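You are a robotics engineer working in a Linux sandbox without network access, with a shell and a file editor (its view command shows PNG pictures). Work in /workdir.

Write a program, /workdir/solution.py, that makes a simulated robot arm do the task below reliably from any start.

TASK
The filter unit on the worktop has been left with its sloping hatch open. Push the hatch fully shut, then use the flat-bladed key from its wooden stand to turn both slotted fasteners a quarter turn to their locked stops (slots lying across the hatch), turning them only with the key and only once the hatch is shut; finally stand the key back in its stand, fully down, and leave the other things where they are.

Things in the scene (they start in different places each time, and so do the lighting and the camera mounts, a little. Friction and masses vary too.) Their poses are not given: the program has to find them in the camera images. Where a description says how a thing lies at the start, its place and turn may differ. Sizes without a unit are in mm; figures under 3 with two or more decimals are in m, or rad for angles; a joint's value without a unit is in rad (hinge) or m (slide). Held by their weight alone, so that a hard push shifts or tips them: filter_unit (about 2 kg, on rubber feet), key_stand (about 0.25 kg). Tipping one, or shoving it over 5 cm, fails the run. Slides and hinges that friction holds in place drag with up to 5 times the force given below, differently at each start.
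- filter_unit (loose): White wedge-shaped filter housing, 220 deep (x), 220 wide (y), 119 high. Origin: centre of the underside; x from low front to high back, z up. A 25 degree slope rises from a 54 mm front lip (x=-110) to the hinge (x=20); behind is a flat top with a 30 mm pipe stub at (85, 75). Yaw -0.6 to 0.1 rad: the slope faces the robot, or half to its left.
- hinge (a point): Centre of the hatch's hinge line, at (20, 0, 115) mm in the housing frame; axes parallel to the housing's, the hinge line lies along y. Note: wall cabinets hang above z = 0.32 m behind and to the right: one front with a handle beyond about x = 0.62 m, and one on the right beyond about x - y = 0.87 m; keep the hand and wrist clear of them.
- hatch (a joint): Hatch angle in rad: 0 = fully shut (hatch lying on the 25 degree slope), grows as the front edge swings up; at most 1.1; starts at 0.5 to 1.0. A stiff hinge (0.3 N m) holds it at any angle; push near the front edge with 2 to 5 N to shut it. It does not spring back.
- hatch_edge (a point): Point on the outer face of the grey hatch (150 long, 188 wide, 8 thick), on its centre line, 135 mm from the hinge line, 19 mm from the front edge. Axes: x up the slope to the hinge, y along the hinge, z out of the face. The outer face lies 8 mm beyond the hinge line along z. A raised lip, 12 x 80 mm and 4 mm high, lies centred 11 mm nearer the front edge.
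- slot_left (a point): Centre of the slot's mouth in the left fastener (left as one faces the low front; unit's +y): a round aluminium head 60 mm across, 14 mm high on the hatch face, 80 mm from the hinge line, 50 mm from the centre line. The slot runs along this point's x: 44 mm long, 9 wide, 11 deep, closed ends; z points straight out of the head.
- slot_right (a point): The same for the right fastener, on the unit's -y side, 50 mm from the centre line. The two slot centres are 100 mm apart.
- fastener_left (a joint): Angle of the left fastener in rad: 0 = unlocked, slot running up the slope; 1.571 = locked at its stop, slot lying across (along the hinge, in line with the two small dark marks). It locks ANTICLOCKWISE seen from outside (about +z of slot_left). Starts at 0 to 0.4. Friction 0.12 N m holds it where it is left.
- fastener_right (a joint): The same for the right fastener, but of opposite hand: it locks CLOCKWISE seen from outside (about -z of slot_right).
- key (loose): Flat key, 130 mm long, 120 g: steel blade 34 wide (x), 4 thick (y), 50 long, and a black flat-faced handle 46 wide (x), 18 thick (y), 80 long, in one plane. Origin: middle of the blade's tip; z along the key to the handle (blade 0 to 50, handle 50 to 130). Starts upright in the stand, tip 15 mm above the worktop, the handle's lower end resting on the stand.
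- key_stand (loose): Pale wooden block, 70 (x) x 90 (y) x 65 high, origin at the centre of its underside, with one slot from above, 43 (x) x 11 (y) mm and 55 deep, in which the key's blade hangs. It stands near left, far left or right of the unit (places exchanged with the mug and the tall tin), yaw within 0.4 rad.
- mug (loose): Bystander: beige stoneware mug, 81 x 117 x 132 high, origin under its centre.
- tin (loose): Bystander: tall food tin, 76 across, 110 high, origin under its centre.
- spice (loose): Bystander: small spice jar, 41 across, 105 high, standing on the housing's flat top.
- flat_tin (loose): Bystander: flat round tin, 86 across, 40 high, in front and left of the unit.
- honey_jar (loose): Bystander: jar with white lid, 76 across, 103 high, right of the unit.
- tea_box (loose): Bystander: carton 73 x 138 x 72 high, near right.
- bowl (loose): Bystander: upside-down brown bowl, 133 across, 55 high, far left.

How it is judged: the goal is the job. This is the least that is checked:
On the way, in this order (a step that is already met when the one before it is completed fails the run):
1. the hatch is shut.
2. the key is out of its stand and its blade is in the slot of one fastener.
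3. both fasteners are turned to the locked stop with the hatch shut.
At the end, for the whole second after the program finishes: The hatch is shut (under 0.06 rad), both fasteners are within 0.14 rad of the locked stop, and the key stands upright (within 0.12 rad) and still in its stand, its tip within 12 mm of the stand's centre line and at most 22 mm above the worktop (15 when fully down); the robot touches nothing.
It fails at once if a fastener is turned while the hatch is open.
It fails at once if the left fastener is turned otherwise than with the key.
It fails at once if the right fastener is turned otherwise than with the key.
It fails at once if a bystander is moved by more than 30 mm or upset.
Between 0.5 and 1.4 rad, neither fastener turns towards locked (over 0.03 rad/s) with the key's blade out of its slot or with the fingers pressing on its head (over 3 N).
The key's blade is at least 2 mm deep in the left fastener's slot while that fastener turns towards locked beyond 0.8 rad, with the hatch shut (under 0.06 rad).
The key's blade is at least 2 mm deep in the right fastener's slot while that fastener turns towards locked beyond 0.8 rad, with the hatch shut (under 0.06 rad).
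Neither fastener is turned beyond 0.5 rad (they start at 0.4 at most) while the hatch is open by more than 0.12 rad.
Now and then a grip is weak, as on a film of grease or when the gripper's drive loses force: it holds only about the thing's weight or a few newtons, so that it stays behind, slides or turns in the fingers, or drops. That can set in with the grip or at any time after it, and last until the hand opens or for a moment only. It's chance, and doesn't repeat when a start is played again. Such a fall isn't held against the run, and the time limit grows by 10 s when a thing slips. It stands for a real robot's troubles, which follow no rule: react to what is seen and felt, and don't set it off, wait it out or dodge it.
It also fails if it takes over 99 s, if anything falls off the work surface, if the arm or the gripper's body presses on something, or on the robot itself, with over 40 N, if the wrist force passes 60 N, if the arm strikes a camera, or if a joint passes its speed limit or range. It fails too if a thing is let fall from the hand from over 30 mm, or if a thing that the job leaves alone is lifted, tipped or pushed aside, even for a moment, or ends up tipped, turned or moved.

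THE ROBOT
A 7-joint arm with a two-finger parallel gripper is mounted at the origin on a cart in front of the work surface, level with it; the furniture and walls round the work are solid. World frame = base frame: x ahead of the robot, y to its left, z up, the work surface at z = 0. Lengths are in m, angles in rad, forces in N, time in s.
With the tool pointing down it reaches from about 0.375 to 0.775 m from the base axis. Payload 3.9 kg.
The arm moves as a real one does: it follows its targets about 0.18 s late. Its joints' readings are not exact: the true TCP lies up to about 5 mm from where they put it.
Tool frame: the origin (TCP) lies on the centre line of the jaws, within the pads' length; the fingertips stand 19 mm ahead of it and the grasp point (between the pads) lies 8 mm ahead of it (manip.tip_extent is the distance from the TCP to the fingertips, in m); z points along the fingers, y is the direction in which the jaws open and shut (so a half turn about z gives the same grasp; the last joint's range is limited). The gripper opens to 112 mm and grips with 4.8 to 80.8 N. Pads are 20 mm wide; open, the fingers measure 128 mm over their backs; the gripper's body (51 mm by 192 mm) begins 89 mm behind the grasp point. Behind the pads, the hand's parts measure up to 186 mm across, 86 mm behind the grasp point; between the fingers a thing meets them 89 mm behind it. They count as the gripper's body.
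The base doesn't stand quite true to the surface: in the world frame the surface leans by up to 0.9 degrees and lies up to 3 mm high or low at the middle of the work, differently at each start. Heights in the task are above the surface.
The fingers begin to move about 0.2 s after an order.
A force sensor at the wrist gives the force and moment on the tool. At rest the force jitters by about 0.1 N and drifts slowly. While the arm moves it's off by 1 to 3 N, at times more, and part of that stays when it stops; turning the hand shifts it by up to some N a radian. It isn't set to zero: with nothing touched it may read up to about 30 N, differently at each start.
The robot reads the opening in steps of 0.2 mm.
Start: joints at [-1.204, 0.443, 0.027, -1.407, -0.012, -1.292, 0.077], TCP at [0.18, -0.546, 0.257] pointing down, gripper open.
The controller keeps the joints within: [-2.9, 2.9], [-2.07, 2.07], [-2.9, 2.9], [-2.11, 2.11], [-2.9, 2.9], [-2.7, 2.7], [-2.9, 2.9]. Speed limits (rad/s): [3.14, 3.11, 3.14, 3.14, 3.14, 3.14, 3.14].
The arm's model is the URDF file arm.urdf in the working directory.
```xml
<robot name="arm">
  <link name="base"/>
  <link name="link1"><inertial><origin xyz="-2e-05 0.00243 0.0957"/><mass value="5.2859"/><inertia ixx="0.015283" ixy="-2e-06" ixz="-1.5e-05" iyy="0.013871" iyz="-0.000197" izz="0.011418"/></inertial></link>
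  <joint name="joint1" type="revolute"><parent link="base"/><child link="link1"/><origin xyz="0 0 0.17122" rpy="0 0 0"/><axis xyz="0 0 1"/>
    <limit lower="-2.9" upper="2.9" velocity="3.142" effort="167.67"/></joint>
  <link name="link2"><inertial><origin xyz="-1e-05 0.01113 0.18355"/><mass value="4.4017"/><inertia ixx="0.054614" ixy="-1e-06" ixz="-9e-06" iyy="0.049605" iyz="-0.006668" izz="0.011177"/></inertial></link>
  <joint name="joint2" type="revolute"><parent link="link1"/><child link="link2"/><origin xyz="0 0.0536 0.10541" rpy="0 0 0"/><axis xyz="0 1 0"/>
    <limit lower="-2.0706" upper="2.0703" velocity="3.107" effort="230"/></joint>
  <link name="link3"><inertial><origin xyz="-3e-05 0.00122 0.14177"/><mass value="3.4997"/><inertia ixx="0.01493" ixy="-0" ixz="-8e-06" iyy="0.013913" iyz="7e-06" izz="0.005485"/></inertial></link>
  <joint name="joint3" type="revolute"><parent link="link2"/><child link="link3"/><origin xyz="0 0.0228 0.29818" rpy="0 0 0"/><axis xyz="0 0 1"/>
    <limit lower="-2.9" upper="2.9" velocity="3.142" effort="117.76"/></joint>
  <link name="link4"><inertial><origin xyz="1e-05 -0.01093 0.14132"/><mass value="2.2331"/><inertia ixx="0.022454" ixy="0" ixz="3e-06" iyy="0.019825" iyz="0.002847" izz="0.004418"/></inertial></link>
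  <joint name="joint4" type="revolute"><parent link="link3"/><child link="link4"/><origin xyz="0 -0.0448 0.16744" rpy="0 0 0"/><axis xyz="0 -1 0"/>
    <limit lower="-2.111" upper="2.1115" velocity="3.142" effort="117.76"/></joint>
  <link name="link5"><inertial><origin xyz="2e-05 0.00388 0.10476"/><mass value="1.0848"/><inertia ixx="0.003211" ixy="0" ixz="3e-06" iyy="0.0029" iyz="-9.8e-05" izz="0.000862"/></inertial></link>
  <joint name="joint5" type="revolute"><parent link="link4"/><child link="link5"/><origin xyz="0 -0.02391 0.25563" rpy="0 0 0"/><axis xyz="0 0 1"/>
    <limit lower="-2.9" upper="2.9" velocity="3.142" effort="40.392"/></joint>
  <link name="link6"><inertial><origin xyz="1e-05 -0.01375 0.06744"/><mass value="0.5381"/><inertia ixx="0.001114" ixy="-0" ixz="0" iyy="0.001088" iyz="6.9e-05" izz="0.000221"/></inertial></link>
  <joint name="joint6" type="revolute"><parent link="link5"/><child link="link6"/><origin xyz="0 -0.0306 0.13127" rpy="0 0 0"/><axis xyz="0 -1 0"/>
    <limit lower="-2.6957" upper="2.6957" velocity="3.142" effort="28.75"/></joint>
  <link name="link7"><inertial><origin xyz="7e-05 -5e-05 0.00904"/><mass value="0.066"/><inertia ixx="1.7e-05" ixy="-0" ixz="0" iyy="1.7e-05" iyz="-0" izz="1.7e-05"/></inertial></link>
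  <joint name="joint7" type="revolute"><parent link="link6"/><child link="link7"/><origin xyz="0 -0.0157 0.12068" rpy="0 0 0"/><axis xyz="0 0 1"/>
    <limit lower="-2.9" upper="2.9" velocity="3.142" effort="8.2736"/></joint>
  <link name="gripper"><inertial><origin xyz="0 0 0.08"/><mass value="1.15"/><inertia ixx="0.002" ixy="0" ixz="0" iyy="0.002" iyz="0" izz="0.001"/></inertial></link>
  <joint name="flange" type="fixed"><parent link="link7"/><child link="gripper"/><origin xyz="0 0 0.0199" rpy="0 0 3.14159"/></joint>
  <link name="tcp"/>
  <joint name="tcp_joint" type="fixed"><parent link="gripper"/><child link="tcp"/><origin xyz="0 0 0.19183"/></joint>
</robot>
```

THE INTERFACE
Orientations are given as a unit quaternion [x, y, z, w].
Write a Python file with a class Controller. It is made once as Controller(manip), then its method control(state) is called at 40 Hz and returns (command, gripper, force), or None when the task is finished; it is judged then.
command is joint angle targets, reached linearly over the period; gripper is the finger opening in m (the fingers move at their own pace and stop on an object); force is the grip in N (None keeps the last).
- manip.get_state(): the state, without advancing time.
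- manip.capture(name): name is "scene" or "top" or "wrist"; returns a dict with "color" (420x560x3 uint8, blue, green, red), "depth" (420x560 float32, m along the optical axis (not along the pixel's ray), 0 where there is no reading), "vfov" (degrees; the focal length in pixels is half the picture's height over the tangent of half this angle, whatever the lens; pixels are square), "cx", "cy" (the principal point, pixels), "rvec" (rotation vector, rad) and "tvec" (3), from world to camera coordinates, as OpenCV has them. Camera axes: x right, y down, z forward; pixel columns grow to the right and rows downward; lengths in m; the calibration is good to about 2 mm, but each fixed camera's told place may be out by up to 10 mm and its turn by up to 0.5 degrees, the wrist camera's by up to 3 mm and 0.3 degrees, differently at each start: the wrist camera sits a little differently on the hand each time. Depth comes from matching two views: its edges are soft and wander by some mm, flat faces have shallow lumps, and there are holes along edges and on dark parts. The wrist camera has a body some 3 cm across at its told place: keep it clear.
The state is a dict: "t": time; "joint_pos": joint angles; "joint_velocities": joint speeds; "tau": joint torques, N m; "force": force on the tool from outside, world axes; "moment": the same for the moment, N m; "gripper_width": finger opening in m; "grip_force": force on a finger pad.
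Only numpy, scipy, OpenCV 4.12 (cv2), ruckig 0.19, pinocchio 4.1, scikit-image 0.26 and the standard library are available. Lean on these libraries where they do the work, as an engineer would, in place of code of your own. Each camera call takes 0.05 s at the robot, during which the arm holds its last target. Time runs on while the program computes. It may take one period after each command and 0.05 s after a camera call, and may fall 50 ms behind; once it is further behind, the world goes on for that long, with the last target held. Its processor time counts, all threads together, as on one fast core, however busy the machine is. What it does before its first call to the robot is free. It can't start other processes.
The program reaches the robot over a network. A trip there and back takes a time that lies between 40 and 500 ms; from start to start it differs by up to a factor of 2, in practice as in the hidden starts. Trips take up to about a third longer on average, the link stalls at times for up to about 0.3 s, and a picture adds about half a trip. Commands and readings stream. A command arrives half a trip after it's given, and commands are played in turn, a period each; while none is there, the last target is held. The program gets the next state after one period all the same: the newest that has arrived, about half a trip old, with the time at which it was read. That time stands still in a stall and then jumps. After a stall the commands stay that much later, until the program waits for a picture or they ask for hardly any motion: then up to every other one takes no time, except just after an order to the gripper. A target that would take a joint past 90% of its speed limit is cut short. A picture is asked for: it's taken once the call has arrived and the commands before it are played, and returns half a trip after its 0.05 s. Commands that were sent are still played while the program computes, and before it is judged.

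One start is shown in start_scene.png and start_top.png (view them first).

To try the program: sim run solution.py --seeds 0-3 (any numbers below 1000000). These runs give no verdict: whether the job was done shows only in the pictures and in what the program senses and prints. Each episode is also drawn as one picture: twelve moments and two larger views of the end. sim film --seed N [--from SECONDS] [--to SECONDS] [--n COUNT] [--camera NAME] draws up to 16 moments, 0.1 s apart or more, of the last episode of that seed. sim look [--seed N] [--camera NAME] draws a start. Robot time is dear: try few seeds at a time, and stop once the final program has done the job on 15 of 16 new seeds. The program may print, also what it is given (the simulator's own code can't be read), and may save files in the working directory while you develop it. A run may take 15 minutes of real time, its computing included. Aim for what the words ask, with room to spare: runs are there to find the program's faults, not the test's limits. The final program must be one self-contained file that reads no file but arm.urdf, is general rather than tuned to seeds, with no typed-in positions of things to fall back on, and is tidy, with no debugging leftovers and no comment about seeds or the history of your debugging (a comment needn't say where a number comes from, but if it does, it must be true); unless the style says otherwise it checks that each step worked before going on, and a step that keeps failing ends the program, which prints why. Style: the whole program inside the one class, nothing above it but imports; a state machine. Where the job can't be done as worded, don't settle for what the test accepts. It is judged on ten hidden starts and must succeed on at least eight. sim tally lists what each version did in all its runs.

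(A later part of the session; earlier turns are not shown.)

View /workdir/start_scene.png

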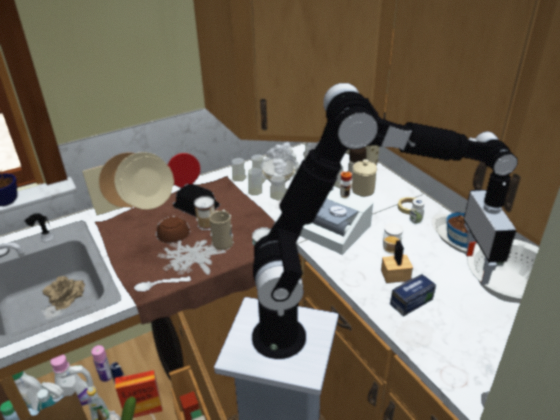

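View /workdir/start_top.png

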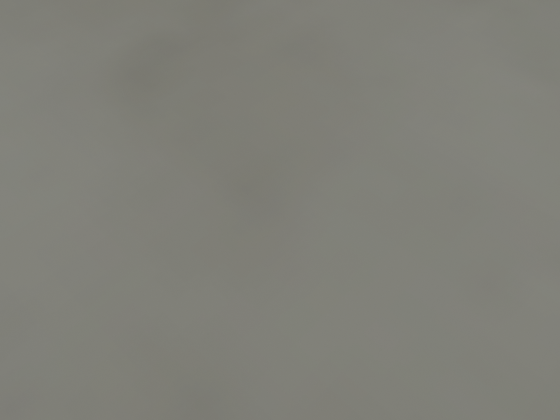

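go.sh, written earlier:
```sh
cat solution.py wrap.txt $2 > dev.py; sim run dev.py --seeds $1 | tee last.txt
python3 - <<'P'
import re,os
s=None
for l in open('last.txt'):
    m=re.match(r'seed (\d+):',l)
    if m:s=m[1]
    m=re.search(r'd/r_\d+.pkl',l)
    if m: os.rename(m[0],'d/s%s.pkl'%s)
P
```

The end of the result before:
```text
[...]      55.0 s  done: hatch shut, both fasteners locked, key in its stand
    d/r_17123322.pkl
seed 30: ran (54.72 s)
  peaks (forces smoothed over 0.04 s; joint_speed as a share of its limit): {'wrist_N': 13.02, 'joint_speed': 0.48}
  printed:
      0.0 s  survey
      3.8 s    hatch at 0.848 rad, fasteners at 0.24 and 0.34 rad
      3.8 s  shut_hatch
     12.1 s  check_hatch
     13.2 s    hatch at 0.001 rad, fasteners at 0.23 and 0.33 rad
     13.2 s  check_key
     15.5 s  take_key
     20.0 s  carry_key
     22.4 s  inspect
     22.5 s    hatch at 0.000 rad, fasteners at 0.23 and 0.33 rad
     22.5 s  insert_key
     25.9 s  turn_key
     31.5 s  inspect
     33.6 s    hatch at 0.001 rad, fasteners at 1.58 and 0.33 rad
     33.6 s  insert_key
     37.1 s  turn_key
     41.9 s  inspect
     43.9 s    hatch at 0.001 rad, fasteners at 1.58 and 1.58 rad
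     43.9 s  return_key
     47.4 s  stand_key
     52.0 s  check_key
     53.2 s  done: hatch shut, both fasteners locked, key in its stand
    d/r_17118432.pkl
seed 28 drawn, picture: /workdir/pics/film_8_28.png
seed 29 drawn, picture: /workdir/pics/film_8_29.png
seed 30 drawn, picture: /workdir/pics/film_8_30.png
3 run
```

```bash
cd /workdir; cat > brief.sh <<'E'
grep -vE ' s  (survey|shut_hatch|check_hatch|check_key|carry_key|inspect|insert_key|turn_key|stand_key)$|d/r_|drawn' | sed 's/(forces smoothed.*limit)//'
E
bash go.sh 40-47 | bash brief.sh
```

```text
seed 40: ran (52.92 s, 0.05 s of it while the program computed)
  peaks : {'wrist_N': 16.8, 'joint_speed': 0.49}
  printed:
      3.8 s    hatch at 0.584 rad, fasteners at 0.07 and 0.18 rad
     10.8 s    hatch at -0.002 rad, fasteners at 0.06 and 0.18 rad
     13.2 s  take_key
     20.1 s    hatch at -0.003 rad, fasteners at 0.06 and 0.18 rad
     30.4 s    hatch at -0.002 rad, fasteners at 1.58 and 0.18 rad
     41.6 s    hatch at -0.001 rad, fasteners at 1.57 and 1.57 rad
     41.6 s  return_key
     51.4 s  done: hatch shut, both fasteners locked, key in its stand
seed 41: ran (55.32 s)
  peaks : {'wrist_N': 20.46, 'joint_speed': 0.5}
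  printed:
      4.0 s    hatch at 0.706 rad, fasteners at 0.40 and 0.18 rad
     11.3 s    hatch at -0.002 rad, fasteners at 0.39 and 0.17 rad
     14.2 s  take_key
     21.8 s    hatch at -0.000 rad, fasteners at 0.39 and 0.17 rad
     32.5 s    hatch at -0.000 rad, fasteners at 1.58 and 0.17 rad
     43.4 s    hatch at -0.001 rad, fasteners at 1.58 and 1.57 rad
     43.4 s  return_key
     53.7 s  done: hatch shut, both fasteners locked, key in its stand
seed 42: ran (79.5 s, 0.15 s of it while the program computed)
  peaks : {'wrist_N': 31.29, 'joint_speed': 0.5}
  printed:
      3.8 s    hatch at 0.987 rad, fasteners at 0.26 and 0.19 rad
     12.5 s    hatch at -0.000 rad, fasteners at 0.24 and 0.18 rad
     15.1 s  take_key
          grip [  1.    0.  -85.7] [-0.    -0.012  0.   ] 58.1 0.017706
          grip [  1.1   0.  -85.7] [-0.    -0.013  0.   ] 37.6 0.017932999999999998
          grip [  0.3   0.  -85.6] [-0.    -0.006  0.   ] 37.6 0.017932999999999998
     22.1 s    hatch at 0.001 rad, fasteners at 0.24 and 0.18 rad
          grip [  0.4   0.  -85.6] [-0.    -0.006  0.   ] 37.6 0.017932999999999998
          grip [  0.6   0.  -85.7] [-0.    -0.008  0.   ] 37.6 0.017932999999999998
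          grip [  0.9   0.  -85.8] [-0.    -0.012  0.   ] 37.6 0.017932999999999998
     32.6 s    hatch at -0.001 rad, fasteners at 1.58 and 0.18 rad
     32.6 s    the key has shifted 4 mm in the fingers
          grip [  5.1   0.  -85.1] [-0.    -0.055  0.   ] 69.7 0.017706
     32.6 s  return_key
     42.5 s  take_key
     49.6 s    hatch at 0.001 rad, fasteners at 1.58 and 0.18 rad
     57.5 s    hatch at -0.000 rad, fasteners at 1.58 and 1.11 rad
     61.9 s    the blade is not seated in the slot
     64.4 s    hatch at -0.000 rad, fasteners at 1.58 and 1.11 rad
     68.4 s    the blade is not seated in the slot
     70.9 s    hatch at 0.000 rad, fasteners at 1.58 and 1.11 rad
     75.3 s    the blade is not seated in the slot
     77.9 s    hatch at 0.001 rad, fasteners at 1.58 and 1.11 rad
     77.9 s  giving up in insert_key: locking the right fastener did not work in 4 tries
seed 43: ran (56.23 s, 0.05 s of it while the program computed)
  peaks : {'wrist_N': 21.2, 'joint_speed': 0.5}
  printed:
      3.9 s    hatch at 0.668 rad, fasteners at 0.38 and 0.40 rad
     12.0 s    hatch at -0.001 rad, fasteners at 0.38 and 0.39 rad
     14.9 s  take_key
     22.7 s    hatch at 0.000 rad, fasteners at 0.38 and 0.39 rad
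     34.0 s    hatch at 0.001 rad, fasteners at 1.58 and 0.39 rad
     44.3 s    hatch at -0.000 rad, fasteners at 1.58 and 1.57 rad
     44.3 s  return_key
     54.7 s  done: hatch shut, both fasteners locked, key in its stand
seed 44: ran (60.26 s)
  peaks : {'wrist_N': 16.23, 'joint_speed': 0.49}
  printed:
      4.0 s    hatch at 0.547 rad, fasteners at 0.26 and 0.30 rad
     11.0 s    hatch at -0.001 rad, fasteners at 0.26 and 0.28 rad
     13.5 s  take_key
          grip [  1.3   0.  -85.3] [-0.    -0.007  0.   ] 16.6 0.017932999999999998
     16.7 s    the key has shifted 22 mm in the fingers
          grip [   3.2    0.  -107. ] [-0.    -0.017  0.   ] 5.0 0.017932999999999998
     19.9 s  take_key
     27.9 s    hatch at -0.001 rad, fasteners at 0.26 and 0.28 rad
     38.7 s    hatch at -0.000 rad, fasteners at 1.59 and 0.28 rad
     49.0 s    hatch at 0.000 rad, fasteners at 1.58 and 1.58 rad
     49.0 s  return_key
     58.8 s  done: hatch shut, both fasteners locked, key in its stand
seed 45: ran (54.18 s)
  peaks : {'wrist_N': 15.76, 'joint_speed': 0.49}
  printed:
      4.0 s    hatch at 0.598 rad, fasteners at 0.02 and 0.38 rad
     11.2 s    hatch at -0.000 rad, fasteners at 0.02 and 0.37 rad
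     13.8 s  take_key
     21.0 s    hatch at 0.000 rad, fasteners at 0.02 and 0.37 rad
     32.4 s    hatch at 0.002 rad, fasteners at 1.59 and 0.37 rad
     42.7 s    hatch at 0.000 rad, fasteners at 1.59 and 1.58 rad
     42.7 s  return_key
     52.6 s  done: hatch shut, both fasteners locked, key in its stand
seed 46: ran (56.47 s)
  peaks : {'wrist_N': 13.87, 'joint_speed': 0.5}
  printed:
      3.8 s    hatch at 0.965 rad, fasteners at 0.07 and 0.23 rad
     13.6 s    hatch at 0.000 rad, fasteners at 0.03 and 0.25 rad
     16.2 s  take_key
     23.2 s    hatch at -0.001 rad, fasteners at 0.03 and 0.25 rad
     34.3 s    hatch at -0.000 rad, fasteners at 1.57 and 0.25 rad
     45.2 s    hatch at 0.000 rad, fasteners at 1.57 and 1.57 rad
     45.2 s  return_key
     55.0 s  done: hatch shut, both fasteners locked, key in its stand
seed 47: ran (58.72 s)
  peaks : {'wrist_N': 11.24, 'joint_speed': 0.49}
  printed:
      4.0 s    hatch at 0.846 rad, fasteners at 0.16 and 0.30 rad
     13.6 s    hatch at 0.016 rad, fasteners at 0.15 and 0.30 rad
     16.3 s  take_key
     23.8 s    hatch at 0.017 rad, fasteners at 0.15 and 0.30 rad
     35.7 s    hatch at 0.015 rad, fasteners at 1.58 and 0.29 rad
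     47.0 s    hatch at 0.017 rad, fasteners at 1.58 and 1.58 rad
     47.0 s  return_key
     57.1 s  done: hatch shut, both fasteners locked, key in its stand
8 run
```

```bash
cd /workdir; python3 show.py 47 4 14; cp m2.png m3.png; python3 show.py 42 15 63
```

View /workdir/m2.png

View /workdir/m.png

View /workdir/m3.png

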